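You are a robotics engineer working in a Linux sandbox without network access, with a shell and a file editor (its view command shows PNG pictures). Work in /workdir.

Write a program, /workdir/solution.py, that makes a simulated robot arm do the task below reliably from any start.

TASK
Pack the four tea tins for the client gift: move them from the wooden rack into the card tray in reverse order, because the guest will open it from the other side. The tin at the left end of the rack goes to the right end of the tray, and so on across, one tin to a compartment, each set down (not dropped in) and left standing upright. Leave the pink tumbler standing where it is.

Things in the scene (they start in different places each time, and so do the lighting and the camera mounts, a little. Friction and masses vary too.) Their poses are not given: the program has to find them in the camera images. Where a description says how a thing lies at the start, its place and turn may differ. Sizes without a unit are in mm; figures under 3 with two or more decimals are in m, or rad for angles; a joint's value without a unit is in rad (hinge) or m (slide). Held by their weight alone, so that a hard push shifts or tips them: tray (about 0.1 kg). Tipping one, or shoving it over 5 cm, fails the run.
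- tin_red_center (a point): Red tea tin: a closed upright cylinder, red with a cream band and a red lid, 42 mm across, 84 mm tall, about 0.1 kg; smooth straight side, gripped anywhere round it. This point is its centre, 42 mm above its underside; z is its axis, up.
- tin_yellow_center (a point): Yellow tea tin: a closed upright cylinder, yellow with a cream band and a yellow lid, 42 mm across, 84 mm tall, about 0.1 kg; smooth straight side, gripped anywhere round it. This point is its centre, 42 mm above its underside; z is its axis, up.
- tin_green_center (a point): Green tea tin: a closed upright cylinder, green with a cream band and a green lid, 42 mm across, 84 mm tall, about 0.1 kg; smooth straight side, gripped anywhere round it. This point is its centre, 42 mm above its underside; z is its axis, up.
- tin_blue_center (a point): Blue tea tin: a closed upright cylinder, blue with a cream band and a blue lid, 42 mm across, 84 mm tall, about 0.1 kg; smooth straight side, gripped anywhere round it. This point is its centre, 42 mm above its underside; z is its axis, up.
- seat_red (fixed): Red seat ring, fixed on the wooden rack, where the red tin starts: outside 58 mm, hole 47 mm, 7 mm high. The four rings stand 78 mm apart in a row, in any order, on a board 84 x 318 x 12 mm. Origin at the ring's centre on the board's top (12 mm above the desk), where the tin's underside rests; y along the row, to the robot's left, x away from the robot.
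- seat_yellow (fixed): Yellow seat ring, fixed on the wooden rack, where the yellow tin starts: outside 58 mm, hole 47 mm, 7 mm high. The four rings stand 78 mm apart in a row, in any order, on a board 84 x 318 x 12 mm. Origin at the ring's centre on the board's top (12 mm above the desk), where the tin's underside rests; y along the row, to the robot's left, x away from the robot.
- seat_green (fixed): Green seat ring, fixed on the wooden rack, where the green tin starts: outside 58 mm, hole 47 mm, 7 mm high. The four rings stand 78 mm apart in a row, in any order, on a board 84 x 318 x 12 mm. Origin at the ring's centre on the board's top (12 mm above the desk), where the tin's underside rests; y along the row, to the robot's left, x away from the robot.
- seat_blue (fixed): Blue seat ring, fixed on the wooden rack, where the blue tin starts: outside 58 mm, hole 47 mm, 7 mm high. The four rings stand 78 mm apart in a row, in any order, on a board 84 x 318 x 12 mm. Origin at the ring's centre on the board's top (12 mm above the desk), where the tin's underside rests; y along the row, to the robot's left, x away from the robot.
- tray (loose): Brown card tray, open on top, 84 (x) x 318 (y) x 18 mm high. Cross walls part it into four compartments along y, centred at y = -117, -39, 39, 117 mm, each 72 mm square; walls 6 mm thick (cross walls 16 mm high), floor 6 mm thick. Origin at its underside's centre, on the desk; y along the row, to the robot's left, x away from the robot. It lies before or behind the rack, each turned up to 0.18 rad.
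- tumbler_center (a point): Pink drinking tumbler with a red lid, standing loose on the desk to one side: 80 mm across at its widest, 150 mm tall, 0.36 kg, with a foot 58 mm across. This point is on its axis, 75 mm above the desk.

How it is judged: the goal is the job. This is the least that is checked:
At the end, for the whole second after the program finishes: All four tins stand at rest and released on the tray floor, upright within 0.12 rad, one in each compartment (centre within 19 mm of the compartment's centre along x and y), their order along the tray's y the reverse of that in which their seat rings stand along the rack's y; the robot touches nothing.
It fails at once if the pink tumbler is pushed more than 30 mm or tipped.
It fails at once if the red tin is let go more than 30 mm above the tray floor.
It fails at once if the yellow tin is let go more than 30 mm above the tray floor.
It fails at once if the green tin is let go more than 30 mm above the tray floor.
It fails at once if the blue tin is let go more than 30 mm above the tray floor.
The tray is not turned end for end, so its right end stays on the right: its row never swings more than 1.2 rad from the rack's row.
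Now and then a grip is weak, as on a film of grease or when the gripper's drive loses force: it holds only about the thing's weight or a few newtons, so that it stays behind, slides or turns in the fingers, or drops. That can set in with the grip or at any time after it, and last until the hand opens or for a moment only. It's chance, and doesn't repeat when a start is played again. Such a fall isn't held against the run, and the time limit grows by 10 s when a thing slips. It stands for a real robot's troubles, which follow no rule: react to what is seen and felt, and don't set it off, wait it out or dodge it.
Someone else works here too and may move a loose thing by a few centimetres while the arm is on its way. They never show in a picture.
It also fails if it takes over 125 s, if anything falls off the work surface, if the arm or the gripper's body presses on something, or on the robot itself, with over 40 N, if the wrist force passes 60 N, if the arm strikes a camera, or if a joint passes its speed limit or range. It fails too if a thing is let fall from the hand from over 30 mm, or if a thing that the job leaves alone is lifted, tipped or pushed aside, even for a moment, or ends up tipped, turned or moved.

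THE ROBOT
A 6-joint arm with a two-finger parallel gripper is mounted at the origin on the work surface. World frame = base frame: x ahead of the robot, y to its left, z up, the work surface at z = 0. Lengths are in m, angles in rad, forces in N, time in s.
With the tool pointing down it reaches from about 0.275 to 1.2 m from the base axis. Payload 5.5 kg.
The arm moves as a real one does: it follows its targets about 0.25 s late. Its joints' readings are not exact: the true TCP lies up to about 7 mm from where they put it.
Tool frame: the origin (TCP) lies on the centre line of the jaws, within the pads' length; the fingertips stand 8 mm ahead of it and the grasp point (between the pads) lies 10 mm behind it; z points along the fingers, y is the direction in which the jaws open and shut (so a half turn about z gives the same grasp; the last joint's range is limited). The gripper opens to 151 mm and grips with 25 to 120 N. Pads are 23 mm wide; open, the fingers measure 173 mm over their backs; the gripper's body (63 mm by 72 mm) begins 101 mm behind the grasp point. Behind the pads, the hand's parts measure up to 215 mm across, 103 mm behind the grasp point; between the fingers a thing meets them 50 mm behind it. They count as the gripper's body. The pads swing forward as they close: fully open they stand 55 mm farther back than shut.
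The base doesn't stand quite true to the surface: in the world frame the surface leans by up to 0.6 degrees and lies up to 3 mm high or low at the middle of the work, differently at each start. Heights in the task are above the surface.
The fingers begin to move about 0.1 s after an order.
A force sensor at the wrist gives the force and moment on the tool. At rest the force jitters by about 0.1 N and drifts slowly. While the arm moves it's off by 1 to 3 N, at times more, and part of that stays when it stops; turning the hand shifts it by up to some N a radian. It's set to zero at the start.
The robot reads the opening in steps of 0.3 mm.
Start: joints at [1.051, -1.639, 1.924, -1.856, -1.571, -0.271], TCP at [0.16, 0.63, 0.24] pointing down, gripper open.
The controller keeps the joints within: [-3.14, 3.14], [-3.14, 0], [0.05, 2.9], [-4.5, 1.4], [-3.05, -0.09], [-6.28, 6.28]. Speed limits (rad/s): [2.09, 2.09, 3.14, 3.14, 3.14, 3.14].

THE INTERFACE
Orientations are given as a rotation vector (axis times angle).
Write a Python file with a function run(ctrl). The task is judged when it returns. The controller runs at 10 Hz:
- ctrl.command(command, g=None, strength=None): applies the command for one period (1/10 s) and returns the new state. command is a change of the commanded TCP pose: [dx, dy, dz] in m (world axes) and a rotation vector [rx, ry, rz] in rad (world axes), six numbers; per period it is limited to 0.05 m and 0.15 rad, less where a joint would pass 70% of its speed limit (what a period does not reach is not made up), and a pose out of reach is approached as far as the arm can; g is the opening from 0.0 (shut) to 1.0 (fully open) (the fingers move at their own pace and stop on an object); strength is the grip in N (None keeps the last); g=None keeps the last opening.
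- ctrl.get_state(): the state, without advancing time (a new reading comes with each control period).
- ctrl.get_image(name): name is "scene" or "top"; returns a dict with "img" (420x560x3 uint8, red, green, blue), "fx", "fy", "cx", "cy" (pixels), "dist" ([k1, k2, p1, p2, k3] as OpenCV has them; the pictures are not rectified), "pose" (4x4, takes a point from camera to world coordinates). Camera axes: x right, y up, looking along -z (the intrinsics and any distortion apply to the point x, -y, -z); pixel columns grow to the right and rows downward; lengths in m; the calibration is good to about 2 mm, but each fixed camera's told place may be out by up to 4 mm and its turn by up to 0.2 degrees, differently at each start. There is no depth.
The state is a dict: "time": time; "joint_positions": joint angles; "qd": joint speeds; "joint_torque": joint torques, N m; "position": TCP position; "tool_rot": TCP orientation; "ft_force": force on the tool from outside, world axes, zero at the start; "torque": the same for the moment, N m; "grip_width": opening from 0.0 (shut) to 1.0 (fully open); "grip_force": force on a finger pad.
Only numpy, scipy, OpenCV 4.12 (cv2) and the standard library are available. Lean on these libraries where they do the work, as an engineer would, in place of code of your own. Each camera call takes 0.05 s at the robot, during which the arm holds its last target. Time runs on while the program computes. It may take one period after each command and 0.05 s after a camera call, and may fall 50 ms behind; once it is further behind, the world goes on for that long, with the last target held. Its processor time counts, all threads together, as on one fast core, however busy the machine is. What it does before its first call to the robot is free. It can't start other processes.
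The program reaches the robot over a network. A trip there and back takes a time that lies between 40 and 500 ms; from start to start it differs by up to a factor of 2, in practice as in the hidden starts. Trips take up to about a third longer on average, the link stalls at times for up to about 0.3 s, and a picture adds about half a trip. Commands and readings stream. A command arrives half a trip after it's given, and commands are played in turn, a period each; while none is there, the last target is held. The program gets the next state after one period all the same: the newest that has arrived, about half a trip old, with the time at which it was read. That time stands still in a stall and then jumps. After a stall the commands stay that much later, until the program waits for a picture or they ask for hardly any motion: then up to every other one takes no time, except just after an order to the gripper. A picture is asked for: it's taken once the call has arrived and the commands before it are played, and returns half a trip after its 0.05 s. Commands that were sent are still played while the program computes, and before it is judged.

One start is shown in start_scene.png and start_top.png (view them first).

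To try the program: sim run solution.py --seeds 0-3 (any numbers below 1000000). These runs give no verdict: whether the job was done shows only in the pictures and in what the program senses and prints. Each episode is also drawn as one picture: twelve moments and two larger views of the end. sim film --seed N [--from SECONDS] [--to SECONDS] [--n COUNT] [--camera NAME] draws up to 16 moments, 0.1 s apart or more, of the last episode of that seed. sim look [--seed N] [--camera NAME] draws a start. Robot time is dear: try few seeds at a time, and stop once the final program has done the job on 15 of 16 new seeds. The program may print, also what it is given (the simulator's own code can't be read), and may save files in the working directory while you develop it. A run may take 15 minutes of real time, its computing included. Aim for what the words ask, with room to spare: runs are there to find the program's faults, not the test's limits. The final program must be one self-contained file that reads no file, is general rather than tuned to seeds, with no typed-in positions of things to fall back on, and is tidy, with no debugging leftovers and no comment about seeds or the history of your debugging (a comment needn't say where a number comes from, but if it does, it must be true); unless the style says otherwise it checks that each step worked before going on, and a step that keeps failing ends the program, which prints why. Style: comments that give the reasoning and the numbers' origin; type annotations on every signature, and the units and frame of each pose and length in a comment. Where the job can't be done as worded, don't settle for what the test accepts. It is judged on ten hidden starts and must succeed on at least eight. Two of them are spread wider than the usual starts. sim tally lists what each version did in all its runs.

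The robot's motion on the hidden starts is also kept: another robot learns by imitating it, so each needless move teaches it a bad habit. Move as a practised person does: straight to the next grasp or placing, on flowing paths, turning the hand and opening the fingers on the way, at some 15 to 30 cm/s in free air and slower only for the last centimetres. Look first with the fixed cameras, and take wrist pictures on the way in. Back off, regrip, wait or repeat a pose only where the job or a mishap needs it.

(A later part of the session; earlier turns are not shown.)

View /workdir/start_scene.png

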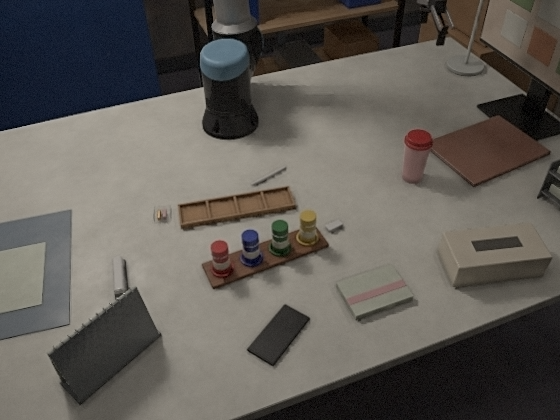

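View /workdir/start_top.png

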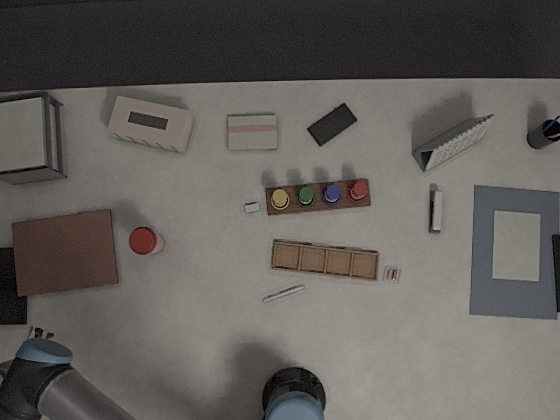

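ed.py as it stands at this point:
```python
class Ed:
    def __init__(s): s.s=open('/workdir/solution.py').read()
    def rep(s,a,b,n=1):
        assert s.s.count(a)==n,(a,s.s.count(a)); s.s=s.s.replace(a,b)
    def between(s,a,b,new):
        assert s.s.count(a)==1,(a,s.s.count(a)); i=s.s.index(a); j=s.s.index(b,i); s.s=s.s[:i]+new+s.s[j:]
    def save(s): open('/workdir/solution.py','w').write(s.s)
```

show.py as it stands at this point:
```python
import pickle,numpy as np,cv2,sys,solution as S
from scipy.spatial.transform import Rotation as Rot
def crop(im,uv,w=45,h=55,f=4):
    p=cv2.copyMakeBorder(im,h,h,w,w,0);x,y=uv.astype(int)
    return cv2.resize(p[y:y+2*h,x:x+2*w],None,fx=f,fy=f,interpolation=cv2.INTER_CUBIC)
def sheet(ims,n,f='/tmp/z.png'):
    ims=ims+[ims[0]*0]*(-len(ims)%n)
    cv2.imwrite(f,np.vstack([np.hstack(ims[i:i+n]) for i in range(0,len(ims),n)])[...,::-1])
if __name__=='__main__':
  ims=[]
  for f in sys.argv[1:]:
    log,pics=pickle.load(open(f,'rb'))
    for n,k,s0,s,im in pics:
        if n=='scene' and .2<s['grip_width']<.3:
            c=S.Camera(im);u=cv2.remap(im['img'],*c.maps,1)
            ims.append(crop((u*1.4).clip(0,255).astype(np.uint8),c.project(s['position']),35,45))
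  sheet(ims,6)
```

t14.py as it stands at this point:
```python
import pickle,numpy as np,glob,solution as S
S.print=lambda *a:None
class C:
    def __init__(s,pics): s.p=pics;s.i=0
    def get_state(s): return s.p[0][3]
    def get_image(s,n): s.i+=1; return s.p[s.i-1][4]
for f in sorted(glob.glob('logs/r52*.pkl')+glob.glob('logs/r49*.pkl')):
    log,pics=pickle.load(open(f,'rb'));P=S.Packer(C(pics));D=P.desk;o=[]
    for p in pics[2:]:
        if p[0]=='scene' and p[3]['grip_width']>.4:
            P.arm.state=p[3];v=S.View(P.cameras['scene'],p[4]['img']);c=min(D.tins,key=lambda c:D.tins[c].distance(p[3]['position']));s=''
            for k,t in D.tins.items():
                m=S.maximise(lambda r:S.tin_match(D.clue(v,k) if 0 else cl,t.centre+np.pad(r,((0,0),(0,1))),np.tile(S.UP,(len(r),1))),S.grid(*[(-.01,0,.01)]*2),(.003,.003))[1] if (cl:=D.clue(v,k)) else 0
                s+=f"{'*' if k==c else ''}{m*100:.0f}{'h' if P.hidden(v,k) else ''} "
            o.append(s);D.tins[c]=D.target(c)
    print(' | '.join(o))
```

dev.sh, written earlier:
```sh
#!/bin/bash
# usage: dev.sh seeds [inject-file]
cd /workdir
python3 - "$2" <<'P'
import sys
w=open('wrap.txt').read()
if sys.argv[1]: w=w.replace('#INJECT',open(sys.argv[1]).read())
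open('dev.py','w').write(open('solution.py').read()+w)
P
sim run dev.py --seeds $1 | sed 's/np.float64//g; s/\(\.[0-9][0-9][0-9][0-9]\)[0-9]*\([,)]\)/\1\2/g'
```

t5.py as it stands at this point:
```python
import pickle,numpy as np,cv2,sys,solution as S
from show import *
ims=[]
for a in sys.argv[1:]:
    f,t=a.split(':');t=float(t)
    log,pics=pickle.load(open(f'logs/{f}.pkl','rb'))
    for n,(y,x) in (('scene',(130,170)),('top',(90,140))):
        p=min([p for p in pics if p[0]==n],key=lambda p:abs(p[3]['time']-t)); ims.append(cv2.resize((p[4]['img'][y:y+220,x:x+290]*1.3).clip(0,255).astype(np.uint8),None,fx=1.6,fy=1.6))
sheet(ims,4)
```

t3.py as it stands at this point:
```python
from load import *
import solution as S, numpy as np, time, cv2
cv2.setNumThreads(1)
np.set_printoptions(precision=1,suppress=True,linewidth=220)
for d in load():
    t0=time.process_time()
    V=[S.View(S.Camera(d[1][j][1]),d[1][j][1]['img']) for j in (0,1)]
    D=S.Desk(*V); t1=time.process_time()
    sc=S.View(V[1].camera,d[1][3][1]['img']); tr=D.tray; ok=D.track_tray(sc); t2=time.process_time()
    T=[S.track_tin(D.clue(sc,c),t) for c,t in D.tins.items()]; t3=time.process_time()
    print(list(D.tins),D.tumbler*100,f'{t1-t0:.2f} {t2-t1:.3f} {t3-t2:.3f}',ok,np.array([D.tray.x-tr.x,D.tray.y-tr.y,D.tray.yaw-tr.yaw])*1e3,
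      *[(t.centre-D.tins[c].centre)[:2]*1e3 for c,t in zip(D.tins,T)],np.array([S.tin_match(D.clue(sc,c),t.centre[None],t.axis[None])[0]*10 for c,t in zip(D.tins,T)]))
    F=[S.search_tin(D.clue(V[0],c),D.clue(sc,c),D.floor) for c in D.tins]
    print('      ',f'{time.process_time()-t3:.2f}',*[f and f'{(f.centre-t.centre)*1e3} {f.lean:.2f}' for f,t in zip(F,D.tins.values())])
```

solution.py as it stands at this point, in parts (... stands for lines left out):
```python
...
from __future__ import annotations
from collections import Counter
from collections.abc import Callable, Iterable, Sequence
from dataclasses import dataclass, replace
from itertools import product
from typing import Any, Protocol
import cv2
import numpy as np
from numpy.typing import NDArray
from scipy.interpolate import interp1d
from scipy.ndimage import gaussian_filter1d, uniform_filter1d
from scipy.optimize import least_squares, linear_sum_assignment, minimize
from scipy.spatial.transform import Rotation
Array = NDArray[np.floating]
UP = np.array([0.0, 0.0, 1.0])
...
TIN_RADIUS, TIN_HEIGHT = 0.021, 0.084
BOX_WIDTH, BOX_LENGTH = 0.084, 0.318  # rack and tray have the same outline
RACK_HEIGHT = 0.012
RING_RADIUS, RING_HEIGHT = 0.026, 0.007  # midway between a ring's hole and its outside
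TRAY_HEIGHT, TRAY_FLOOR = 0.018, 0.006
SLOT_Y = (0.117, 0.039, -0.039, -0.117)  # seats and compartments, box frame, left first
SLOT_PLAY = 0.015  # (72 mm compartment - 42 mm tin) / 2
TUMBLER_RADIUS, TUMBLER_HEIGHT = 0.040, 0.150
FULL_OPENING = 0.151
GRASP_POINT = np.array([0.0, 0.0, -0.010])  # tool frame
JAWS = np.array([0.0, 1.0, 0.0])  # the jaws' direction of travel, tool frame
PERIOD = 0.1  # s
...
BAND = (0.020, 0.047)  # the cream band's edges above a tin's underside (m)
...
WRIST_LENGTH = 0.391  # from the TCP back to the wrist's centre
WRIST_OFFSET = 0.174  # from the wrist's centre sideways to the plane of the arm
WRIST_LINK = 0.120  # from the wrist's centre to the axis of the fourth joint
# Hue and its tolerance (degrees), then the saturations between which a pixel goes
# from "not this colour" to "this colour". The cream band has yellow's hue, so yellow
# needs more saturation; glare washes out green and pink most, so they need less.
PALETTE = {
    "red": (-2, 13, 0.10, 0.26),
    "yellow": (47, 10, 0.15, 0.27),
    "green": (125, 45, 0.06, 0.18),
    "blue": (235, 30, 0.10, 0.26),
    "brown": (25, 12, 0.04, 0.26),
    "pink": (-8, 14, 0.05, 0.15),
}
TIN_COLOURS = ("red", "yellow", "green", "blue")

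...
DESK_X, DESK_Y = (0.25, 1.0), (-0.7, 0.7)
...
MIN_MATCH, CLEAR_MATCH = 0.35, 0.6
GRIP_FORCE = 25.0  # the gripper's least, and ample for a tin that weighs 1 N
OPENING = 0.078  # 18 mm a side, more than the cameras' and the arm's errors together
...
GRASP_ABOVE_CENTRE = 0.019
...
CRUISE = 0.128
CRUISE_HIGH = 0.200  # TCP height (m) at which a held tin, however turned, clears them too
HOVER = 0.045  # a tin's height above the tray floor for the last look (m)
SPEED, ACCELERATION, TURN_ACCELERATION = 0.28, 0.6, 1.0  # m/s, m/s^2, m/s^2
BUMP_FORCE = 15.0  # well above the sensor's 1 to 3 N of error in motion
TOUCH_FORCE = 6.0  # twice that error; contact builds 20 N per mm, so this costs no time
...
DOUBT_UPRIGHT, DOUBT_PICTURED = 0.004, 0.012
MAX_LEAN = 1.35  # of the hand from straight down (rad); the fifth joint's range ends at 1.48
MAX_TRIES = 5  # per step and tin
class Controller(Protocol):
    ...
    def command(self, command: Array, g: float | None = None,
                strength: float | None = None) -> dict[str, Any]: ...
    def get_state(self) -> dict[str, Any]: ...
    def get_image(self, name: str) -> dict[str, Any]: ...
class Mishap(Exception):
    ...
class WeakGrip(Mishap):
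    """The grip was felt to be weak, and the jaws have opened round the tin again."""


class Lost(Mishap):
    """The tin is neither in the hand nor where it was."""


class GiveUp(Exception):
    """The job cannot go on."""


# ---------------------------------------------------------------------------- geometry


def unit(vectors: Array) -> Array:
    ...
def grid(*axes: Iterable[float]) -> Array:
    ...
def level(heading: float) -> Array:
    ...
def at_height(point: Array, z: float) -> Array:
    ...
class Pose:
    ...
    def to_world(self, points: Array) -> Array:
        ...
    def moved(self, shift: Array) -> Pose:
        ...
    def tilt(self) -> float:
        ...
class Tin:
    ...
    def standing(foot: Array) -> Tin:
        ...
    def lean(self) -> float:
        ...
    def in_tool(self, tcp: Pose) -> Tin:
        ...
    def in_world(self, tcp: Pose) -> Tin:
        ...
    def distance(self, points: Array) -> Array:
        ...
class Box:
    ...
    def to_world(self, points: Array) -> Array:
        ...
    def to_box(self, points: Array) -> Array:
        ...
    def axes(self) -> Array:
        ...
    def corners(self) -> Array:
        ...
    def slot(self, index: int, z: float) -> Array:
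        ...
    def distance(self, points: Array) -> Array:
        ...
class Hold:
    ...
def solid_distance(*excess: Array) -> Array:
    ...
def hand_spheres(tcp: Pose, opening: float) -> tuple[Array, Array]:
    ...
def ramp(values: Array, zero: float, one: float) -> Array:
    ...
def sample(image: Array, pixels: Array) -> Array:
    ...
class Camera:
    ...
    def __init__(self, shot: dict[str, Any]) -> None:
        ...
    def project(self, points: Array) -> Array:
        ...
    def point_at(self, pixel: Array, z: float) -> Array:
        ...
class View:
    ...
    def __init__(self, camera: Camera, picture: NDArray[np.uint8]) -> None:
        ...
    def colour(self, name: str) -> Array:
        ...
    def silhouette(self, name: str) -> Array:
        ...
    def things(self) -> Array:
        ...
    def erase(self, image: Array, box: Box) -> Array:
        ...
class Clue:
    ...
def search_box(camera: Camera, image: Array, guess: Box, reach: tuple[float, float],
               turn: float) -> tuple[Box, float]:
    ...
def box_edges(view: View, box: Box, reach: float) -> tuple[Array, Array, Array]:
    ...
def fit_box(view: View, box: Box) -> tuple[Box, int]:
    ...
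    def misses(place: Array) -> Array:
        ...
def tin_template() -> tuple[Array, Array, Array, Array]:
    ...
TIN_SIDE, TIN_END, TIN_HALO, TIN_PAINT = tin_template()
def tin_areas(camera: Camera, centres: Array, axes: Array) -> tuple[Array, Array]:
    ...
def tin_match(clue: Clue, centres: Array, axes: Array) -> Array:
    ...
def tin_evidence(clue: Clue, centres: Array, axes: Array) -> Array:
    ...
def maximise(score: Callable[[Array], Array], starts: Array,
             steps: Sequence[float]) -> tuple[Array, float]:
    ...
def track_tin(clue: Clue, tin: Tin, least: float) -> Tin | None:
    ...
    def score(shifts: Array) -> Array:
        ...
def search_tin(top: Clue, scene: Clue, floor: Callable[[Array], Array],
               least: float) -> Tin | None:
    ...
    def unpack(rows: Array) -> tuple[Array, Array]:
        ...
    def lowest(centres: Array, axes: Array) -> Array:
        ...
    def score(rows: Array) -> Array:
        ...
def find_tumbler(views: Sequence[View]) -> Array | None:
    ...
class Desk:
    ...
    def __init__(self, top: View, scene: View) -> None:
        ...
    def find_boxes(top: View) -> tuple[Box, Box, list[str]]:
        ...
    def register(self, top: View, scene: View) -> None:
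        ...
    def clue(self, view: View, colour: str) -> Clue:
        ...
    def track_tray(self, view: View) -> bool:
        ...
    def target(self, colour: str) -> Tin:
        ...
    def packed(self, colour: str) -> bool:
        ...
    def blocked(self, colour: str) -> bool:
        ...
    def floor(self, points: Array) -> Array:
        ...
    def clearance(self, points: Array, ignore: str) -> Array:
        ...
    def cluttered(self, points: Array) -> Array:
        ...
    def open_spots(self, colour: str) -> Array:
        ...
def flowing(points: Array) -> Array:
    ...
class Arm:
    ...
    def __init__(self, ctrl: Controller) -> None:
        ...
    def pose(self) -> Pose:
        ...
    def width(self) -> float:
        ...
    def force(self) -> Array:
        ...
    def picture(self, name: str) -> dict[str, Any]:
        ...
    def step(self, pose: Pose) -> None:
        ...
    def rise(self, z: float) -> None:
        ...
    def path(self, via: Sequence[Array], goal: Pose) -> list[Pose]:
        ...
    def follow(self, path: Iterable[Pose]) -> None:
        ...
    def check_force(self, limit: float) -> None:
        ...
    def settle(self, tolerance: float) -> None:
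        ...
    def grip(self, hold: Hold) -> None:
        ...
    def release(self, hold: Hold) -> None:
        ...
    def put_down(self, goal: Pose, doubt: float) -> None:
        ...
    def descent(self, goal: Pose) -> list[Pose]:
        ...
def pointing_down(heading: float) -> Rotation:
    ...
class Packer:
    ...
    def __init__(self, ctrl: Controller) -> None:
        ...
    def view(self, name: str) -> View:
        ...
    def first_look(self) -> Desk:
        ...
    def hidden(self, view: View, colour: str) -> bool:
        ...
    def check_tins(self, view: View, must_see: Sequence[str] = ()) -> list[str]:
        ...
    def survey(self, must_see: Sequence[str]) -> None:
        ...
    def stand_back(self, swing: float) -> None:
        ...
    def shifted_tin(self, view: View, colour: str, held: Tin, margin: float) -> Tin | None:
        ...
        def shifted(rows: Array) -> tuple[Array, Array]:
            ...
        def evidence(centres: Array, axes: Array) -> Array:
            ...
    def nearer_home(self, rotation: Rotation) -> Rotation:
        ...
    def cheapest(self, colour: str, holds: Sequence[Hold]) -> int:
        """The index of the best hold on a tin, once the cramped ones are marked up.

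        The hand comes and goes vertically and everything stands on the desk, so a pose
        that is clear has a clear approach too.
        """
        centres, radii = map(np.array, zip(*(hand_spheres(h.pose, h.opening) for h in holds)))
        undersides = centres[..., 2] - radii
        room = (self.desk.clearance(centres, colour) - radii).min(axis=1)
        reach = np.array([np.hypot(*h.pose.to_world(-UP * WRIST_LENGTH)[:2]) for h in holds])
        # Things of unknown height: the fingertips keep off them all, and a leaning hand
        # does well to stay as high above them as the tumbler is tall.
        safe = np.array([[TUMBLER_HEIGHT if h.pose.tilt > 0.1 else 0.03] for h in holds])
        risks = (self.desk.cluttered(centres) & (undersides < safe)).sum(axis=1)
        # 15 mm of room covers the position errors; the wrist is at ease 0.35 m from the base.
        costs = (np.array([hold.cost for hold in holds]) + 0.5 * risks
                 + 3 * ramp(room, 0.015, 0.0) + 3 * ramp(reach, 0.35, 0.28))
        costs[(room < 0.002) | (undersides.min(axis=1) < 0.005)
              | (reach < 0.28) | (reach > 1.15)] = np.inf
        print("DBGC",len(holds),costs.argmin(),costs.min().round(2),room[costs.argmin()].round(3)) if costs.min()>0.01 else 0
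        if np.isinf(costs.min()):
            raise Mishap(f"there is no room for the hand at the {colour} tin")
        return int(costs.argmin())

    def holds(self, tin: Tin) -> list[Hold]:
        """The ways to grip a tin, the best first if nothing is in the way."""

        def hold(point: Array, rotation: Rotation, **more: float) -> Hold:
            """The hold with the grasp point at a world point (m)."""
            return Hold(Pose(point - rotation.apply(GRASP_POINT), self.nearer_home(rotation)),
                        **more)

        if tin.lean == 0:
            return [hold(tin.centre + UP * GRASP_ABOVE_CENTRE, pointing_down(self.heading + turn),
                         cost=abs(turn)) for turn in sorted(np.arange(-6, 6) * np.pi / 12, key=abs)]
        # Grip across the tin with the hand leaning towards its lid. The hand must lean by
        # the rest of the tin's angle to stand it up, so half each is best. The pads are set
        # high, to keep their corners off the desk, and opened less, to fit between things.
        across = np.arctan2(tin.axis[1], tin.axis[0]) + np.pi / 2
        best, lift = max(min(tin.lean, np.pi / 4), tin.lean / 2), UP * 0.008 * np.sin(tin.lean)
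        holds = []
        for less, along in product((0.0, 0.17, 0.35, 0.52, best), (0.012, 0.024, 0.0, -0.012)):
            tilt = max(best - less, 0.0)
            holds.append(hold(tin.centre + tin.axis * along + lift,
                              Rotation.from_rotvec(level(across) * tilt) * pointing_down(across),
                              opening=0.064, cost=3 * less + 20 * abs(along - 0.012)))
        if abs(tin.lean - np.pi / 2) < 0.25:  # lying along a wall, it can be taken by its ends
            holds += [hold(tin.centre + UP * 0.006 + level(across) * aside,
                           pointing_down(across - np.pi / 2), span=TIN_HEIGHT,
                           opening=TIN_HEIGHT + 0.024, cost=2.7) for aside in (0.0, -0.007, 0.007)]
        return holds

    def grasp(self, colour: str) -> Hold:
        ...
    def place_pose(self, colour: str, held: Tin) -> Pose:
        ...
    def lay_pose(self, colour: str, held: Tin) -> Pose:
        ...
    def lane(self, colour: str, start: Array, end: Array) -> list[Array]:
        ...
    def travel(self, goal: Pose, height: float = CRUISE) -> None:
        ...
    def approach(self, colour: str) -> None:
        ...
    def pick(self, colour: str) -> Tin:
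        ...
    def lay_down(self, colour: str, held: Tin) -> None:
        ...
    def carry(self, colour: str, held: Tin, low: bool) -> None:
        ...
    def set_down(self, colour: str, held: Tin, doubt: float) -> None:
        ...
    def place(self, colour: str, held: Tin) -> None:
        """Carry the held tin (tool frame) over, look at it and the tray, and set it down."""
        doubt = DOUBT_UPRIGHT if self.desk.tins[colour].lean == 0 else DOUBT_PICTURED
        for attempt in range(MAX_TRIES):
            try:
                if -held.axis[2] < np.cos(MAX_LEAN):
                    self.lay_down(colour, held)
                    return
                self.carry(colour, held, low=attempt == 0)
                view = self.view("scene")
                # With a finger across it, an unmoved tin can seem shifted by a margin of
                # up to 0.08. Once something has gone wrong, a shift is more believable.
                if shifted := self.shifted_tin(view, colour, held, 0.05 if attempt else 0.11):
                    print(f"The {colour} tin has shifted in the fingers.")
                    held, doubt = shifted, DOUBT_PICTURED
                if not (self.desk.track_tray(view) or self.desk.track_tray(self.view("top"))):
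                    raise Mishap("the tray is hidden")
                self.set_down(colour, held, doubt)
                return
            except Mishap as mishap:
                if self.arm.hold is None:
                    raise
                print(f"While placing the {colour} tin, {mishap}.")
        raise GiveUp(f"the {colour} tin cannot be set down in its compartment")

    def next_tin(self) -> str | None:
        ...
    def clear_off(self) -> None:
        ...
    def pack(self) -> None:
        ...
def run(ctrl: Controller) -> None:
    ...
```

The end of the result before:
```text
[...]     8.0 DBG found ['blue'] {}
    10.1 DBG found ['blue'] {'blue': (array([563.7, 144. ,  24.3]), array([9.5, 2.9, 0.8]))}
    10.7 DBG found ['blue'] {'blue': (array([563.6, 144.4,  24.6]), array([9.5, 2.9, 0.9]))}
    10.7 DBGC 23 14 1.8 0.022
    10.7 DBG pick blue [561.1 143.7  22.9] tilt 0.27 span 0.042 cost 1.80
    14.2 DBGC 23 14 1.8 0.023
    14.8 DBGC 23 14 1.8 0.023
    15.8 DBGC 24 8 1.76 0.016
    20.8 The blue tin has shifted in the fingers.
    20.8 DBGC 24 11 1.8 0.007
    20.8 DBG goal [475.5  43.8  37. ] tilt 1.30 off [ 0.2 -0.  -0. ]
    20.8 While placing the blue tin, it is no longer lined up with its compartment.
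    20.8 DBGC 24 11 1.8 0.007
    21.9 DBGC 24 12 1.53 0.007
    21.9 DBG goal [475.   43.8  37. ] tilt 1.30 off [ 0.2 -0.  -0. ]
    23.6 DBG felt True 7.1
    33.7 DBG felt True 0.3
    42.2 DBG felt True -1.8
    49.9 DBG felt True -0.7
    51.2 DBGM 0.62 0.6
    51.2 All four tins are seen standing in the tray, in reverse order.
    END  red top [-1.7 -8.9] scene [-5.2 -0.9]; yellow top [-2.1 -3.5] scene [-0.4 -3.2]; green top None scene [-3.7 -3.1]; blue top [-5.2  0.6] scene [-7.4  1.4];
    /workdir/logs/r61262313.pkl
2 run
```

```bash
cd /workdir; python3 - <<'E'
from ed import Ed
e=Ed()
e.rep("(0.012, 0.024, 0.0, -0.012)","(0.012, 0.024, 0.0)")
e.rep("0.35, 0.6\n","0.35, 0.58\n")
e.rep('''class GiveUp(''','''class NoRoom(Mishap):
    """The hand cannot get to where it is needed."""


class GiveUp(''')
e.rep('raise Mishap(f"there is no room for the hand at the {colour} tin")','raise NoRoom("there is no room for the hand")')
e.rep('''        safe = np.array([[TUMBLER_HEIGHT if h.pose.tilt > 0.1 else 0.03] for h in holds])
        risks = (self.desk.cluttered(centres) & (undersides < safe)).sum(axis=1)
''','''        tilts = np.array([hold.pose.tilt for hold in holds])
        safe = np.where(tilts > 0.1, TUMBLER_HEIGHT, 0.03)
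        risks = (self.desk.cluttered(centres) & (undersides < safe[:, None])).sum(axis=1)
''')
e.rep("(undersides.min(axis=1) < 0.005)\n","(undersides.min(axis=1) < 0.005) | (tilts > MAX_LEAN)\n")
e.rep('''                if -held.axis[2] < np.cos(MAX_LEAN):
                    self.lay_down(colour, held)
                    return
''','')
e.rep('''                    raise
                print(f"While placing''','''                    raise
                if isinstance(mishap, NoRoom) and -held.axis[2] < np.cos(0.5):
                    self.lay_down(colour, held)  # it is held crosswise: try from a better grip
                    return
                print(f"While placing''')
e.save()
E
cat > t15.py <<'E'
import pickle,numpy as np,cv2,sys,solution as S
from show import *
from t7b import draw
ims=[]
for f in ('r61244109','r59418202','r49171010','r49167963'):
    log,pics=pickle.load(open(f'logs/{f}.pkl','rb'))
    V=[S.View(S.Camera(pics[j][4]),pics[j][4]['img']) for j in (0,1)];D=S.Desk(*V);cam=V[1].camera
    p=[p for p in pics if p[0]=='scene'][-1];v=S.View(cam,p[4]['img']);D.track_tray(v);cl=D.clue(v,'green');t=S.track_tin(cl,D.target('green'),.3)
    print((t.centre-D.target('green').centre)*1e3)
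    for x in ((cv2.remap(p[4]['img'],*cam.maps,1)*1.4).clip(0,255).astype(np.uint8),(np.dstack([cl.image]*3)*255).astype(np.uint8)):
        x=cv2.resize(x,None,fx=6,fy=6,interpolation=cv2.INTER_CUBIC);draw(x,cam,t.centre,t.axis,6);ims.append(crop(x,cam.project(t.centre)*6,115,170,1))
sheet(ims,8)
E
(echo "import numpy as np,cv2,solution as S"; sed -n '4,7p' t7.py) > t7b.py; python3 t15.py
```

View /tmp/z.png

```text
[ 7.84766388 -4.68368149  0.        ]
[-10.80218506   0.53356934   0.        ]
[ 9.1010437  -0.49859619  0.        ]
[ 8.47097778 -4.91571045  0.        ]
```

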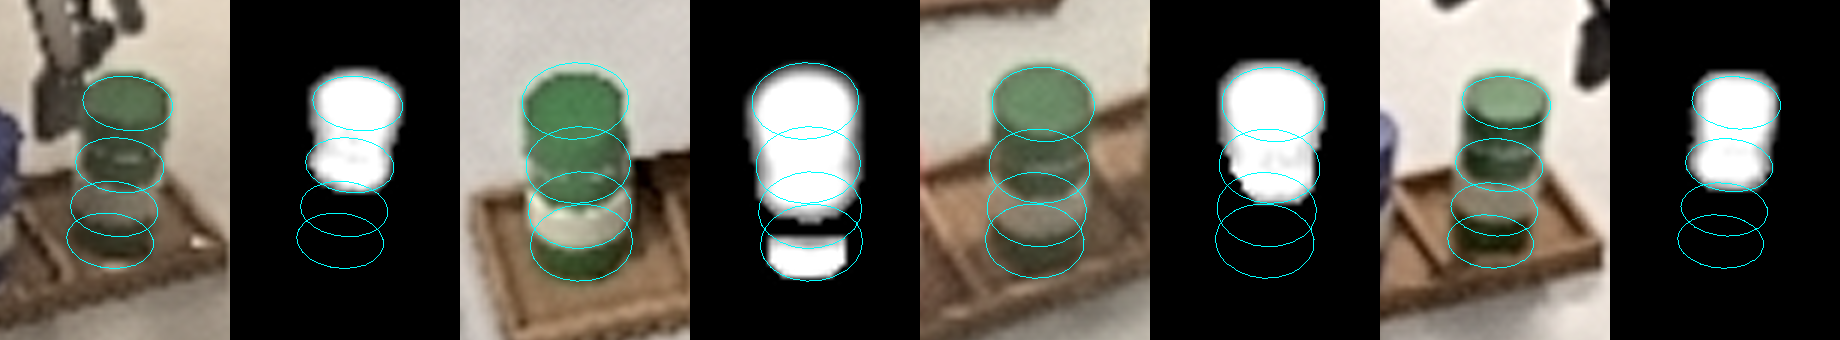

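```bash
cd /workdir; sed -i 's/"green": (125, 45, 0.06, 0.18)/"green": (115, 57, 0.06, 0.18)/' solution.py; python3 t15.py; python3 t14.py; sed -i 's/D.clue(sc,c),t)/D.clue(sc,c),t,.3)/; s/D.floor)/D.floor,.58)/' t3.py; python3 t3.py | grep -v DBG | cut -c1-210
```

View /tmp/z.png

```text
[ 1.41769409 -1.04067993  0.        ]
[-7.69337463 -1.28787231  0.        ]
[4.69163513 0.07051849 0.        ]
DBGM 0.63 0.3
[ 1.39736938 -0.56781006  0.        ]
*75 83 83 70  | 74 83 *84 71  | 73 *83 80 70  | 74 79 80 *71  | 72 80 82 *67 
*80 84 70 78  | 78 83 69 *75  | 76 *83 71 36h  | 77 79 *71 34h  | 78 78 *75 73 
*67 74 80 73  | 64 *73 81 72  | 27h 26h *80 72  | 15h 72 69 *73  | 68 70 70 *63 
*82 73 72 82  | 75 *75 73 82  | 72 74 *73 82  | 73 76 70 *83  | 70 75 71 *64 
*75 82 66 82  | 42h 83 *67 82  | 70 *82 51h 82  | 10h 74 64 *82  | 71 70 65 *71 
*78 84 85 80  | 54h 83 84 *79  | 78 *83 84 8h  | 75 40h *83 77  | 77 78 *76 76 
*82 71 81 66  | 76 71 *80 66  | 75 *69 65 66  | 76 60 65 *64  | 73 64 65 *69 
*82 67 65 84  | 64 65 64 *83  | 63 *68 66 72  | 62 71 *66 69  | 62 69 *65 69 
*82 71 75 82  | 74 70 76 *75  | 74 66 *75 67  | 73 *72 72 67  | 72 *65 71 68 
*81 77 81 72  | 75 77 81 *70  | 76 *78 80 70  | 76 74 *78 17h  | 77 74 *78 75 
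['red', 'green', 'yellow', 'blue'] [45. 46.  0.] 0.14 0.020 0.038 True [1.5 0.7 9.1] [-0.6  0.7] [-0.3 -2. ] [-0.1 -1. ] [ 0.3 -3.2] [8.3 7.6 7.2 8.3]
       0.91 [-0.6  0.7  0. ] 0.00 [-1.  -1.6  0. ] 0.00 [-0.1 -0.7  0. ] 0.00 [-0.4 -1.7  0. ] 0.00
['yellow', 'red', 'blue', 'green'] [43. 41.  0.] 0.11 0.018 0.033 True [-0.1  0.3  2.2] [ 1.6 -1.3] [ 2.1 -2.6] [ 0.3 -1.8] [2.3 0.4] [6.8 7.5 8.  7.2]
       0.65 [ 0.  -1.9  0. ] 0.00 [ 0.  -0.9  0. ] 0.00 [ 0.1 -1.5  0. ] 0.00 [1.  0.9 0. ] 0.00
['green', 'red', 'blue', 'yellow'] [ 51. -45.   0.] 0.11 0.017 0.033 True [-0.  -0.1  9.5] [ 0.2 -0.6] [ 0.3 -0.1] [ 1.6 -0.6] [3.6 0.2] [7.5 8.3 8.5 7. ]
       0.76 [-0.7 -0.3  0. ] 0.00 [-0.3  0.3  0. ] 0.00 [ 0.6 -0.1  0. ] 0.00 [1.  0.3 0. ] 0.00
['green', 'blue', 'yellow', 'red'] [45. 46.  0.] 0.11 0.016 0.032 True [-0.2 -0.1 15.3] [-1.2 -0.2] [-1.2  0.5] [ 0.5 -0.1] [0.9 1.3] [7.2 8.3 6.6 8.3]
       0.68 [-1.5 -0.4  0. ] 0.00 [-1.2  0.4  0. ] 0.00 [-0.2 -0.2  0. ] 0.00 [0.5 1.1 0. ] 0.00
['red', 'blue', 'yellow', 'green'] [55. 41.  0.] 0.11 0.017 0.035 True [ 2.9 -0.2  6. ] [-2.4  1.5] [-1.9  1. ] [-0.7 -0.6] [-1.6  1.4] [7.9 8.4 7.  7.8]
       0.94 [-1.1  1.1  0. ] 0.00 [-1.7  0.6  0. ] 0.00 [-1.3 -0.6  0. ] 0.00 [-1.1  1.   0. ] 0.00
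['blue', 'green', 'yellow', 'red'] [51. 43.  0.] 0.11 0.016 0.031 True [ 1.6 -0.3  1.7] [-2.8  1.3] [-0.7 -0.2] [0.4 0.1] [-0.9  0.1] [8.3 6.8 6.5 8.3]
       0.76 [-2.4 -0.1  0. ] 0.00 [-1.   0.1  0. ] 0.00 [ 0.2 -0.2  0. ] 0.00 [-1.5  0.2  0. ] 0.00
['yellow', 'blue', 'red', 'green'] [51. 42.  0.] 0.10 0.016 0.033 True [ 2.  -0.   7.4] [-0.4 -0.2] [-0.4 -0.6] [-0.8  0.9] [-1.6 -0.6] [7.8 8.4 8.5 7.9]
       0.68 [-1.1 -0.6  0. ] 0.00 [-0.6 -0.6  0. ] 0.00 [-0.7  0.9  0. ] 0.00 [-1.4 -0.6  0. ] 0.00
['red', 'yellow', 'blue', 'green'] [ 44. -46.   0.] 0.10 0.016 0.030 True [ 1.1 -0.1  3.8] [-2.   1.3] [-0.9 -1.2] [-0.3  0.4] [2.3 1.7] [8.3 7.1 8.  7.1]
       0.73 [-1.7  0.8  0. ] 0.00 [-1.1 -1.2  0. ] 0.00 [-0.2  0.4  0. ] 0.00 [1.4 1.9 0. ] 0.00
['red', 'yellow', 'green', 'blue'] [46. 47.  0.] 0.10 0.015 0.030 True [ 0.6 -0.8 -1.6] [ 1.1 -0.8] [ 1.1 -1.6] [ 2.2 -1.9] [ 0.6 -0. ] [8.2 7.2 7.6 8.1]
       1.51 [ 0.8 -1.5  0. ] 0.00 [ 0.7 -2.   0. ] 0.00 [-0.6 -1.   0. ] 0.00 [ 0.  -0.2  0. ] 0.00
['red', 'green', 'blue', 'yellow'] [ 47. -48.   0.] 0.09 0.015 0.029 True [ 0.6 -0.   1.8] [ 0.3 -0.3] [-0.3 -0.5] [-1.9  0.3] [-0.7  0.2] [8.1 7.8 8.1 7.4]
       1.01 [-0.1  0.1  0. ] 0.00 [-0.3 -0.5  0. ] 0.00 [-1.7  0.2  0. ] 0.00 [-0.2  0.3  0. ] 0.00
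['blue', 'yellow', 'red', 'green'] [ 49. -46.   0.] 0.10 0.016 0.031 True [ 1.4 -0.5  8.1] [-4.2  1.5] [-1.4  0. ] [-0.9  0.9] [-0.6 -0.5] [7.2 7.1 8.1 7.4]
       0.86 [-3.8  1.3  0. ] 0.00 [-1.3  0.5  0. ] 0.00 [-0.9  0.7  0. ] 0.00 [-0.  -0.4  0. ] 0.00
['blue', 'red', 'green', 'yellow'] [ 45. -42.   0.] 0.10 0.013 0.029 True [-0.  -0.3 -0.3] [-1.4 -0.2] [-0.7  1.5] [ 0.5 -1.3] [-0.3  0.7] [8.1 8.1 7.2 7.1]
       0.92 [-1.  -0.8  0. ] 0.00 [-1.8  1.6  0. ] 0.00 [-1.1 -1.3  0. ] 0.00 [-1.2  0.5  0. ] 0.00
['red', 'yellow', 'green', 'blue'] [49. 46.  0.] 0.09 0.015 0.027 True [ 0.9 -0.2  0.3] [-1.   0.2] [-1.   0.6] [ 0.5 -1. ] [0.1 1.6] [8.5 7.1 7.5 8.3]
       0.64 [-0.5  0.2  0. ] 0.00 [-1.6 -0.1  0. ] 0.00 [ 0.1 -0.8  0. ] 0.00 [-0.3  1.3  0. ] 0.00
['red', 'yellow', 'green', 'blue'] [45. 41.  0.] 0.10 0.017 0.031 True [ 2.7 -0.3 -6. ] [-1.7 -1.4] [-0.5 -0.1] [-0.7 -1.3] [-3.1  0.3] [8.1 7.6 7.8 8.2]
       0.84 [-1.1 -1.7  0. ] 0.00 [-1.7  0.   0. ] 0.00 [-2.5 -0.8  0. ] 0.00 [-2.3  0.1  0. ] 0.00
['red', 'green', 'yellow', 'blue'] [ 48. -46.   0.] 0.10 0.017 0.031 True [ 3.1 -1.2 -1.7] [-1.   0.1] [-0.1  1.1] [0.4 1.9] [-0.5 -0.8] [8.4 7.6 7.5 8.5]
       0.66 [-0.6 -0.1  0. ] 0.00 [-0.8  1.   0. ] 0.00 [-1.   1.7  0. ] 0.00 [-0.4 -0.8  0. ] 0.00
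['green', 'red', 'blue', 'yellow'] [ 53. -40.   0.] 0.09 0.015 0.032 True [ 1.6 -1.2  6.8] [-1.3 -1.1] [-1.7 -0.5] [-0.9 -0.3] [ 1.6 -0.9] [7.3 8.3 8.4 7.1]
       0.69 [-1.3 -1.5  0. ] 0.00 [-1.  -1.2  0. ] 0.00 [-0.6 -0.7  0. ] 0.00 [ 0.6 -1.7  0. ] 0.00
```

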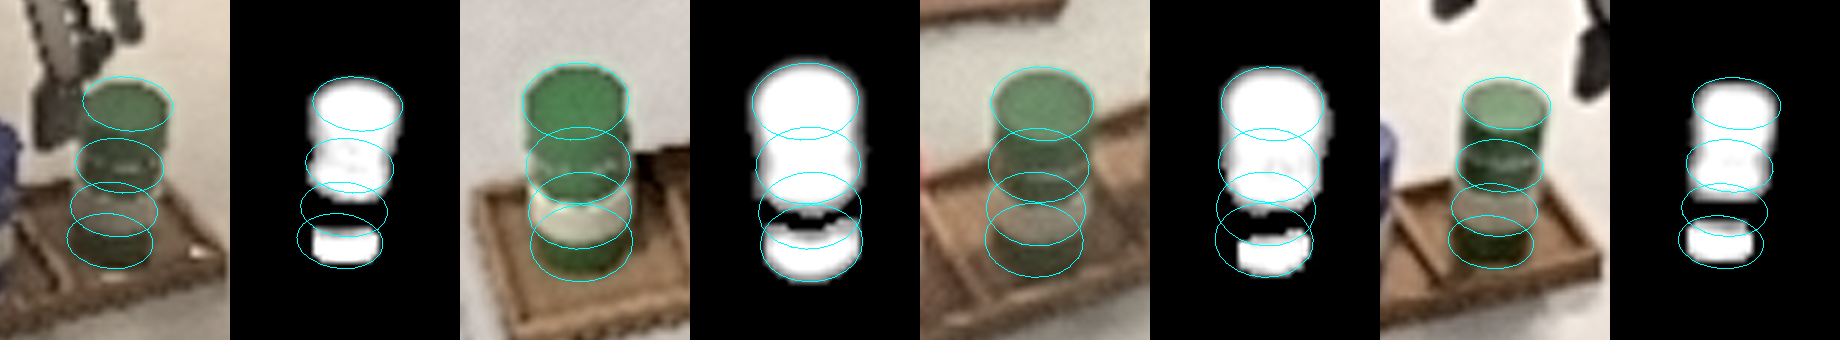

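```bash
cd /workdir && wc -l solution.py && sed -n 1,420p solution.py
```

```bash
cd /workdir && sed -n 420,800p solution.py
```

```bash
cd /workdir && sed -n '800,$p' solution.py; cat dev.sh wrap.txt inj_drop.txt inj_drop2.txt ed.py
```

```text
1353 solution.py
"""Move four tea tins from their rack into the tray, in reverse order.

The two fixed cameras find the rack, the tray, the tins and the tumbler by fitting
their known shapes to colour maps. Each tin is then gripped from above, carried round
its neighbours, looked at in the hand, and lowered until the wrist feels the tray
floor. A tin that slips out is searched for and picked up again, standing or lying.

Units are metres, radians, newtons and seconds unless a comment says otherwise.
Frames:
  world  the robot's base frame (x ahead, y left, z up), with the desk at z = 0.
         Every position and direction is in this frame unless marked otherwise.
  tool   origin at the TCP, z along the fingers, y along the jaws' travel.
  box    of the rack or the tray: origin at its underside's centre, y along the row.
"""

from __future__ import annotations

from collections import Counter
from collections.abc import Callable, Iterable, Sequence
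from dataclasses import dataclass, replace
from itertools import product
from typing import Any, Protocol

import cv2
import numpy as np
from numpy.typing import NDArray
from scipy.interpolate import interp1d
from scipy.ndimage import gaussian_filter1d, uniform_filter1d
from scipy.optimize import least_squares, linear_sum_assignment, minimize
from scipy.spatial.transform import Rotation

Array = NDArray[np.floating]
UP = np.array([0.0, 0.0, 1.0])

# ---- Sizes given by the task (m) ----
TIN_RADIUS, TIN_HEIGHT = 0.021, 0.084
BOX_WIDTH, BOX_LENGTH = 0.084, 0.318  # rack and tray have the same outline
RACK_HEIGHT = 0.012
RING_RADIUS, RING_HEIGHT = 0.026, 0.007  # midway between a ring's hole and its outside
TRAY_HEIGHT, TRAY_FLOOR = 0.018, 0.006
SLOT_Y = (0.117, 0.039, -0.039, -0.117)  # seats and compartments, box frame, left first
SLOT_PLAY = 0.015  # (72 mm compartment - 42 mm tin) / 2
TUMBLER_RADIUS, TUMBLER_HEIGHT = 0.040, 0.150
FULL_OPENING = 0.151
GRASP_POINT = np.array([0.0, 0.0, -0.010])  # tool frame
JAWS = np.array([0.0, 1.0, 0.0])  # the jaws' direction of travel, tool frame
PERIOD = 0.1  # s

# ---- Measured in pictures and logs of this cell ----
BAND = (0.020, 0.047)  # the cream band's edges above a tin's underside (m)
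# The joint readings fit a UR10e with a 274 mm tool. From that arm's dimensions (m):
WRIST_LENGTH = 0.391  # from the TCP back to the wrist's centre
WRIST_OFFSET = 0.174  # from the wrist's centre sideways to the plane of the arm
WRIST_LINK = 0.120  # from the wrist's centre to the axis of the fourth joint
# Hue and its tolerance (degrees), then the saturations between which a pixel goes
# from "not this colour" to "this colour". The cream band has yellow's hue, so yellow
# needs more saturation; glare washes out green and pink most, so they need less.
PALETTE = {
    "red": (-2, 13, 0.10, 0.26),
    "yellow": (47, 10, 0.15, 0.27),
    "green": (115, 57, 0.06, 0.18),
    "blue": (235, 30, 0.10, 0.26),
    "brown": (25, 12, 0.04, 0.26),
    "pink": (-8, 14, 0.05, 0.15),
}
TIN_COLOURS = ("red", "yellow", "green", "blue")

# ---- Choices ----
# The stretch of desk that is searched: all that lies ahead within easy reach (m).
DESK_X, DESK_Y = (0.25, 1.0), (-0.7, 0.7)
# A tin in plain sight matches its model to 0.6 or more. One that is partly hidden may
# reach only MIN_MATCH, but so may a fallen one taken for upright.
MIN_MATCH, CLEAR_MATCH = 0.35, 0.58
GRIP_FORCE = 25.0  # the gripper's least, and ample for a tin that weighs 1 N
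OPENING = 0.078  # 18 mm a side, more than the cameras' and the arm's errors together
# Grasp point above a tin's centre (m): the tin hangs plumb, the pads overlap it by
# about 38 mm, and its lid stays far from the palm, 50 mm behind the grasp point.
GRASP_ABOVE_CENTRE = 0.019
# TCP height in transit (m). The fingertips pass 25 mm above the tins on the rack, and
# a tin that stays behind has left the fingers before they move sideways.
CRUISE = 0.128
CRUISE_HIGH = 0.200  # TCP height (m) at which a held tin, however turned, clears them too
HOVER = 0.045  # a tin's height above the tray floor for the last look (m)
SPEED, ACCELERATION, TURN_ACCELERATION = 0.28, 0.6, 1.0  # m/s, m/s^2, m/s^2
BUMP_FORCE = 15.0  # well above the sensor's 1 to 3 N of error in motion
TOUCH_FORCE = 6.0  # twice that error; contact builds 20 N per mm, so this costs no time
# Doubt about the height at which a tin lands (m). For one that stood upright it comes from
# the desk's lean and the arm's error; pictures of a fallen or shifted tin add their own.
DOUBT_UPRIGHT, DOUBT_PICTURED = 0.004, 0.012
MAX_LEAN = 1.35  # of the hand from straight down (rad); the fifth joint's range ends at 1.48
MAX_TRIES = 5  # per step and tin


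class Controller(Protocol):
    """The robot's interface."""

    def command(self, command: Array, g: float | None = None,
                strength: float | None = None) -> dict[str, Any]: ...

    def get_state(self) -> dict[str, Any]: ...

    def get_image(self, name: str) -> dict[str, Any]: ...


class Mishap(Exception):
    """A step went wrong; it can be tried again after a fresh look."""


class WeakGrip(Mishap):
    """The grip was felt to be weak, and the jaws have opened round the tin again."""


class Lost(Mishap):
    """The tin is neither in the hand nor where it was."""


class NoRoom(Mishap):
    """The hand cannot get to where it is needed."""


class GiveUp(Exception):
    """The job cannot go on."""


# ---------------------------------------------------------------------------- geometry


def unit(vectors: Array) -> Array:
    """Vectors scaled to length 1 along the last axis."""
    return vectors / np.maximum(np.linalg.norm(vectors, axis=-1, keepdims=True), 1e-9)


def grid(*axes: Iterable[float]) -> Array:
    """Every combination of the given values, one per row."""
    return np.array(list(product(*axes)), dtype=float)


def level(heading: float) -> Array:
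    """The horizontal unit vector at a heading (rad from world x)."""
    return np.array([np.cos(heading), np.sin(heading), 0.0])


def at_height(point: Array, z: float) -> Array:
    """The point moved vertically to height z (m)."""
    return np.array([point[0], point[1], z])


@dataclass(frozen=True)
class Pose:
    """A TCP pose: position (m, world) and rotation (tool to world)."""

    position: Array
    rotation: Rotation

    def to_world(self, points: Array) -> Array:
        """Tool-frame points (m) in the world frame."""
        return self.rotation.apply(points) + self.position

    def moved(self, shift: Array) -> Pose:
        """This pose shifted by a world vector (m)."""
        return Pose(self.position + shift, self.rotation)

    @property
    def tilt(self) -> float:
        """The fingers' angle from straight down (rad)."""
        return float(np.arccos(np.clip(-self.rotation.apply(UP)[2], -1.0, 1.0)))


@dataclass(frozen=True)
class Tin:
    """A tin's centre (m) and unit axis towards its lid; world frame, or tool if held."""

    centre: Array
    axis: Array

    @staticmethod
    def standing(foot: Array) -> Tin:
        """An upright tin with its underside's centre at foot (m)."""
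        return Tin(foot + UP * TIN_HEIGHT / 2, UP)

    @property
    def lean(self) -> float:
        """The axis's angle from upright (rad)."""
        return float(np.arccos(np.clip(self.axis[2], -1.0, 1.0)))

    def in_tool(self, tcp: Pose) -> Tin:
        """This world-frame tin in the tool frame."""
        back = tcp.rotation.inv()
        return Tin(back.apply(self.centre - tcp.position), back.apply(self.axis))

    def in_world(self, tcp: Pose) -> Tin:
        """This tool-frame tin in the world frame."""
        return Tin(tcp.to_world(self.centre), tcp.rotation.apply(self.axis))

    def distance(self, points: Array) -> Array:
        """Distances (m) from points to the tin's surface, negative inside."""
        along = (points - self.centre) @ self.axis
        across = np.linalg.norm(points - self.centre - along[..., None] * self.axis, axis=-1)
        return solid_distance(across - TIN_RADIUS, np.abs(along) - TIN_HEIGHT / 2)


@dataclass(frozen=True)
class Box:
    """The rack or the tray: place (m, world), yaw (rad) and height (m)."""

    x: float
    y: float
    yaw: float
    height: float

    def to_world(self, points: Array) -> Array:
        """Box-frame points (m) in the world frame."""
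        return points @ self.axes + (self.x, self.y, 0.0)

    def to_box(self, points: Array) -> Array:
        """World points (m) in the box frame."""
        return (points - (self.x, self.y, 0.0)) @ self.axes.T

    @property
    def axes(self) -> Array:
        """The box's x, y and z directions as rows."""
        return np.array([level(self.yaw), level(self.yaw + np.pi / 2), UP])

    @property
    def corners(self) -> Array:
        """The eight corners (m, box frame)."""
        return grid((-0.5, 0.5), (-0.5, 0.5), (0, 1)) * (BOX_WIDTH, BOX_LENGTH, self.height)

    def slot(self, index: int, z: float) -> Array:
        """The centre (m, world) of a seat or compartment, at height z."""
        return self.to_world(np.array([0.0, SLOT_Y[index], z]))

    def distance(self, points: Array) -> Array:
        """Distances (m) from world points to the box taken as a solid block."""
        x, y, z = np.moveaxis(self.to_box(points), -1, 0)
        return solid_distance(np.abs(x) - BOX_WIDTH / 2, np.abs(y) - BOX_LENGTH / 2,
                              z - self.height)


@dataclass(frozen=True)
class Hold:
    """A way to take or leave a tin, and what it costs compared with others."""

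    pose: Pose  # of the TCP
    span: float = 2 * TIN_RADIUS  # of the tin between the jaws (m)
    opening: float = OPENING  # of the jaws before and after (m)
    cost: float = 0.0


def solid_distance(*excess: Array) -> Array:
    """Signed distance (m) to a solid, from how far a point is beyond each of its bounds."""
    return (np.linalg.norm(np.maximum(excess, 0.0), axis=0)
            + np.minimum(np.max(excess, axis=0), 0.0))


def hand_spheres(tcp: Pose, opening: float) -> tuple[Array, Array]:
    """Centres (m, world) and radii (m) of spheres that roughly fill the hand and wrist."""
    half = opening / 2
    # Rows are x, y, z (tool frame) and radius: the pads, the links behind them, the body.
    # The fingertips are taken where they will be once closed by 24 mm: they swing on
    # 80 mm links, which follows from their standing 55 mm back at 151 mm of opening.
    tip = 0.008 - (0.08 - np.sqrt(0.08**2 - max(half - 0.012, 0.0)**2))
    finger = [(x, half + 0.006, tip - back, 0.006)
              for x in (-0.006, 0.006) for back in (0.006, 0.020, 0.034)]
    finger += [(0, half + 0.012, -0.045, 0.015), (0, half + 0.018, -0.07, 0.02),
               (0, 0.04, -0.1, 0.03)]
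    body = [(0, 0, z, 0.045) for z in (-0.14, -0.18, -0.22, -0.26)]
    body += [(0, 0, z, 0.065) for z in (-0.32, -WRIST_LENGTH)]
    spheres = np.vstack([finger, np.multiply(finger, (1, -1, 1, 1)), body])
    centres = tcp.to_world(spheres[:, :3])
    # The fourth joint's housing comes low too when the hand leans. Its axis is level and
    # square to the arm's plane, and the link to it is square to that axis and the hand's.
    wrist = centres[-1]
    swing = np.arcsin(min(WRIST_OFFSET / np.hypot(*wrist[:2]), 1.0))
    axis = level(np.arctan2(wrist[1], wrist[0]) - swing + np.pi / 2)
    joint = wrist + WRIST_LINK * unit(np.cross(axis, tcp.rotation.apply(UP)))
    housing = joint - np.outer((0.0, 0.5, 1.0), axis * WRIST_OFFSET)
    return np.vstack([centres, housing]), np.append(spheres[:, 3], [0.065] * 3)


# ------------------------------------------------------------------------------ vision


def ramp(values: Array, zero: float, one: float) -> Array:
    """A soft threshold that runs from 0 at `zero` to 1 at `one`."""
    return np.clip((values - zero) / (one - zero), 0.0, 1.0)


def sample(image: Array, pixels: Array) -> Array:
    """The image interpolated at (..., n, 2) pixel positions; 0 outside it."""
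    rows = pixels.astype(np.float32).reshape(-1, pixels.shape[-2], 2)
    values = cv2.remap(image, rows, None, cv2.INTER_LINEAR)
    return values.reshape(pixels.shape[:-1] + image.shape[2:])


class Camera:
    """A fixed camera as a pinhole, for pictures with the distortion taken out."""

    def __init__(self, shot: dict[str, Any]) -> None:
        matrix = np.array([[shot["fx"], 0, shot["cx"]], [0, shot["fy"], shot["cy"]], [0, 0, 1]])
        self.maps = cv2.initUndistortRectifyMap(matrix, np.asarray(shot["dist"]), None, matrix,
                                                shot["img"].shape[1::-1], cv2.CV_32FC1)
        pose = np.asarray(shot["pose"])
        self.eye = pose[:3, 3].copy()  # m, world
        # World directions to homogeneous pixels; OpenCV's y and z are the camera's negated.
        self.to_pixel = matrix @ (pose[:3, :3] * (1, -1, -1)).T
        # The desk is grey and fills most of the area, so its median gives the light's tint.
        desk = grid(np.linspace(*DESK_X, 30), np.linspace(*DESK_Y, 40), [0.0])
        tint = np.median(sample(cv2.remap(shot["img"], *self.maps, cv2.INTER_LINEAR),
                                self.project(desk)), axis=0)
        self.gain = (0.5 / tint).astype(np.float32)

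    def project(self, points: Array) -> Array:
        """Pixel positions of world points (m)."""
        rays = (points - self.eye) @ self.to_pixel.T
        return rays[..., :2] / rays[..., 2:]

    def point_at(self, pixel: Array, z: float) -> Array:
        """The world point (m) at height z that is seen at a pixel."""
        ray = np.linalg.solve(self.to_pixel, np.append(pixel, 1.0))
        return self.eye + ray * (z - self.eye[2]) / ray[2]


class View:
    """One picture, as maps of how well each pixel shows each colour."""

    def __init__(self, camera: Camera, picture: NDArray[np.uint8]) -> None:
        self.camera = camera
        rgb = cv2.remap(picture, *camera.maps, cv2.INTER_LINEAR).astype(np.float32)
        # Colour is softer than brightness in these pictures. A slight blur evens them
        # out; without it, colour that bleeds into a shadow reads as highly saturated.
        self.rgb = cv2.GaussianBlur(cv2.transform(rgb, np.diag(camera.gain)), (0, 0), 0.6)
        self.hue, self.saturation, value = cv2.split(cv2.cvtColor(self.rgb, cv2.COLOR_RGB2HSV))
        self.lit = ramp(self.saturation * value, 0.01, 0.03)  # near black, hue is noise
        self.maps: dict[str, Array] = {}

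    def colour(self, name: str) -> Array:
        """The map (0 to 1) of one of the palette's colours."""
        if name not in self.maps:
            hue, tolerance, pale, full = PALETTE[name]
            off = np.abs(self.hue - hue)
            off = np.minimum(off, np.abs(360 - off))
            self.maps[name] = (ramp(off, tolerance + 3, tolerance - 3)
                               * ramp(self.saturation, pale, full) * self.lit)
        return self.maps[name]

    def silhouette(self, name: str) -> Array:
        """A tin colour's map with its edges in the right place.

        A threshold on hue shrinks a tin against brown and swells it against black. The
        part of the colour that is neither grey nor brown mixes linearly with both, so
        the edge lies where that falls to about half of its level inside the tin.
        """
        brown, pure = cv2.cvtColor(np.float32([[(PALETTE[key][0] % 360, 1, 1) for key in
                                                ("brown", name)]]), cv2.COLOR_HSV2RGB)[0]
        direction = np.cross(brown, np.ones(3))
        amount = cv2.transform(self.rgb, direction[None] / (direction @ pure))
        core = self.colour(name).round()
        inside = cv2.blur(amount * core, (7, 7)) / (cv2.blur(core, (7, 7)) + 1e-4)
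        return ramp(amount / np.maximum(inside, 0.02), 0.25, 0.95) * cv2.dilate(core, None)

    def things(self) -> Array:
        """A map (0 or 1) of all that isn't bare desk: sharp-edged, coloured or dark."""
        grey = cv2.GaussianBlur(self.rgb.mean(axis=2), (0, 0), 0.8)  # the desk is near 0.5
        edges = cv2.morphologyEx(grey, cv2.MORPH_GRADIENT, np.ones((3, 3))) > 0.06
        return (edges | (self.saturation > 0.09) | (grey < 0.22)).astype(np.float32)

    def erase(self, image: Array, box: Box) -> Array:
        """A copy of one of this view's maps with a box blanked out."""
        outline = self.camera.project(box.to_world(box.corners)).round().astype(np.int32)
        return cv2.fillConvexPoly(image.copy(), cv2.convexHull(outline), 0.0)


@dataclass(frozen=True)
class Clue:
    """Where a camera sees one tin's colour (0 to 1), with and without its seat ring."""

    camera: Camera
    image: Array
    ringless: Array


def search_box(camera: Camera, image: Array, guess: Box, reach: tuple[float, float],
               turn: float) -> tuple[Box, float]:
    """The box-sized patch that stands out best in a colour map, and its contrast (0 to 1).

    The search covers `reach` (m, along box x and y) and `turn` (rad) about the guess.
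    The map is redrawn as a ground plan for each yaw, where the box is a plain rectangle.
    """
    cell = 0.004  # m
    inner = (round(BOX_WIDTH / cell) | 1, round(BOX_LENGTH / cell) | 1)
    outer = (inner[0] + 8, inner[1] + 8)  # with a rim of bare desk, 4 cells wide
    half = np.add(np.divide(reach, cell), np.divide(outer, 2)).astype(int)
    best, best_contrast = guess, -1.0
    for yaw in guess.yaw + np.linspace(-turn, turn, 2 * round(turn / 0.04) + 1):
        frame = replace(guess, yaw=yaw)
        origin = frame.to_world(np.append(-half * cell, guess.height / 2))
        steps = frame.axes[:2] * cell
        homography = camera.to_pixel @ np.column_stack([*steps, origin - camera.eye])
        plan = cv2.warpPerspective(image, homography, tuple(2 * half + 1),
                                   flags=cv2.INTER_LINEAR | cv2.WARP_INVERSE_MAP)
        inside, whole = (cv2.boxFilter(plan, -1, size, normalize=False,
                                       borderType=cv2.BORDER_CONSTANT) for size in (inner, outer))
        area, rim_area = inner[0] * inner[1], outer[0] * outer[1] - inner[0] * inner[1]
        _, contrast, _, place = cv2.minMaxLoc(inside / area - (whole - inside) / rim_area)
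        if contrast > best_contrast:
            x, y, _ = origin + np.array(place) @ steps
            best, best_contrast = Box(x, y, yaw, guess.height), contrast
    return best, best_contrast


def box_edges(view: View, box: Box, reach: float) -> tuple[Array, Array, Array]:
    """Where brown meets grey within `reach` pixels of the box's expected outline.

    Returns outline points (m, box frame), the outward normals in the picture, and the
    pixels at which the edge was found. Hidden stretches show no edge and are left out.
    """
    corners = box.corners
    pixels = view.camera.project(box.to_world(corners))
    hull = cv2.convexHull(pixels.astype(np.float32), returnPoints=False).ravel()
```

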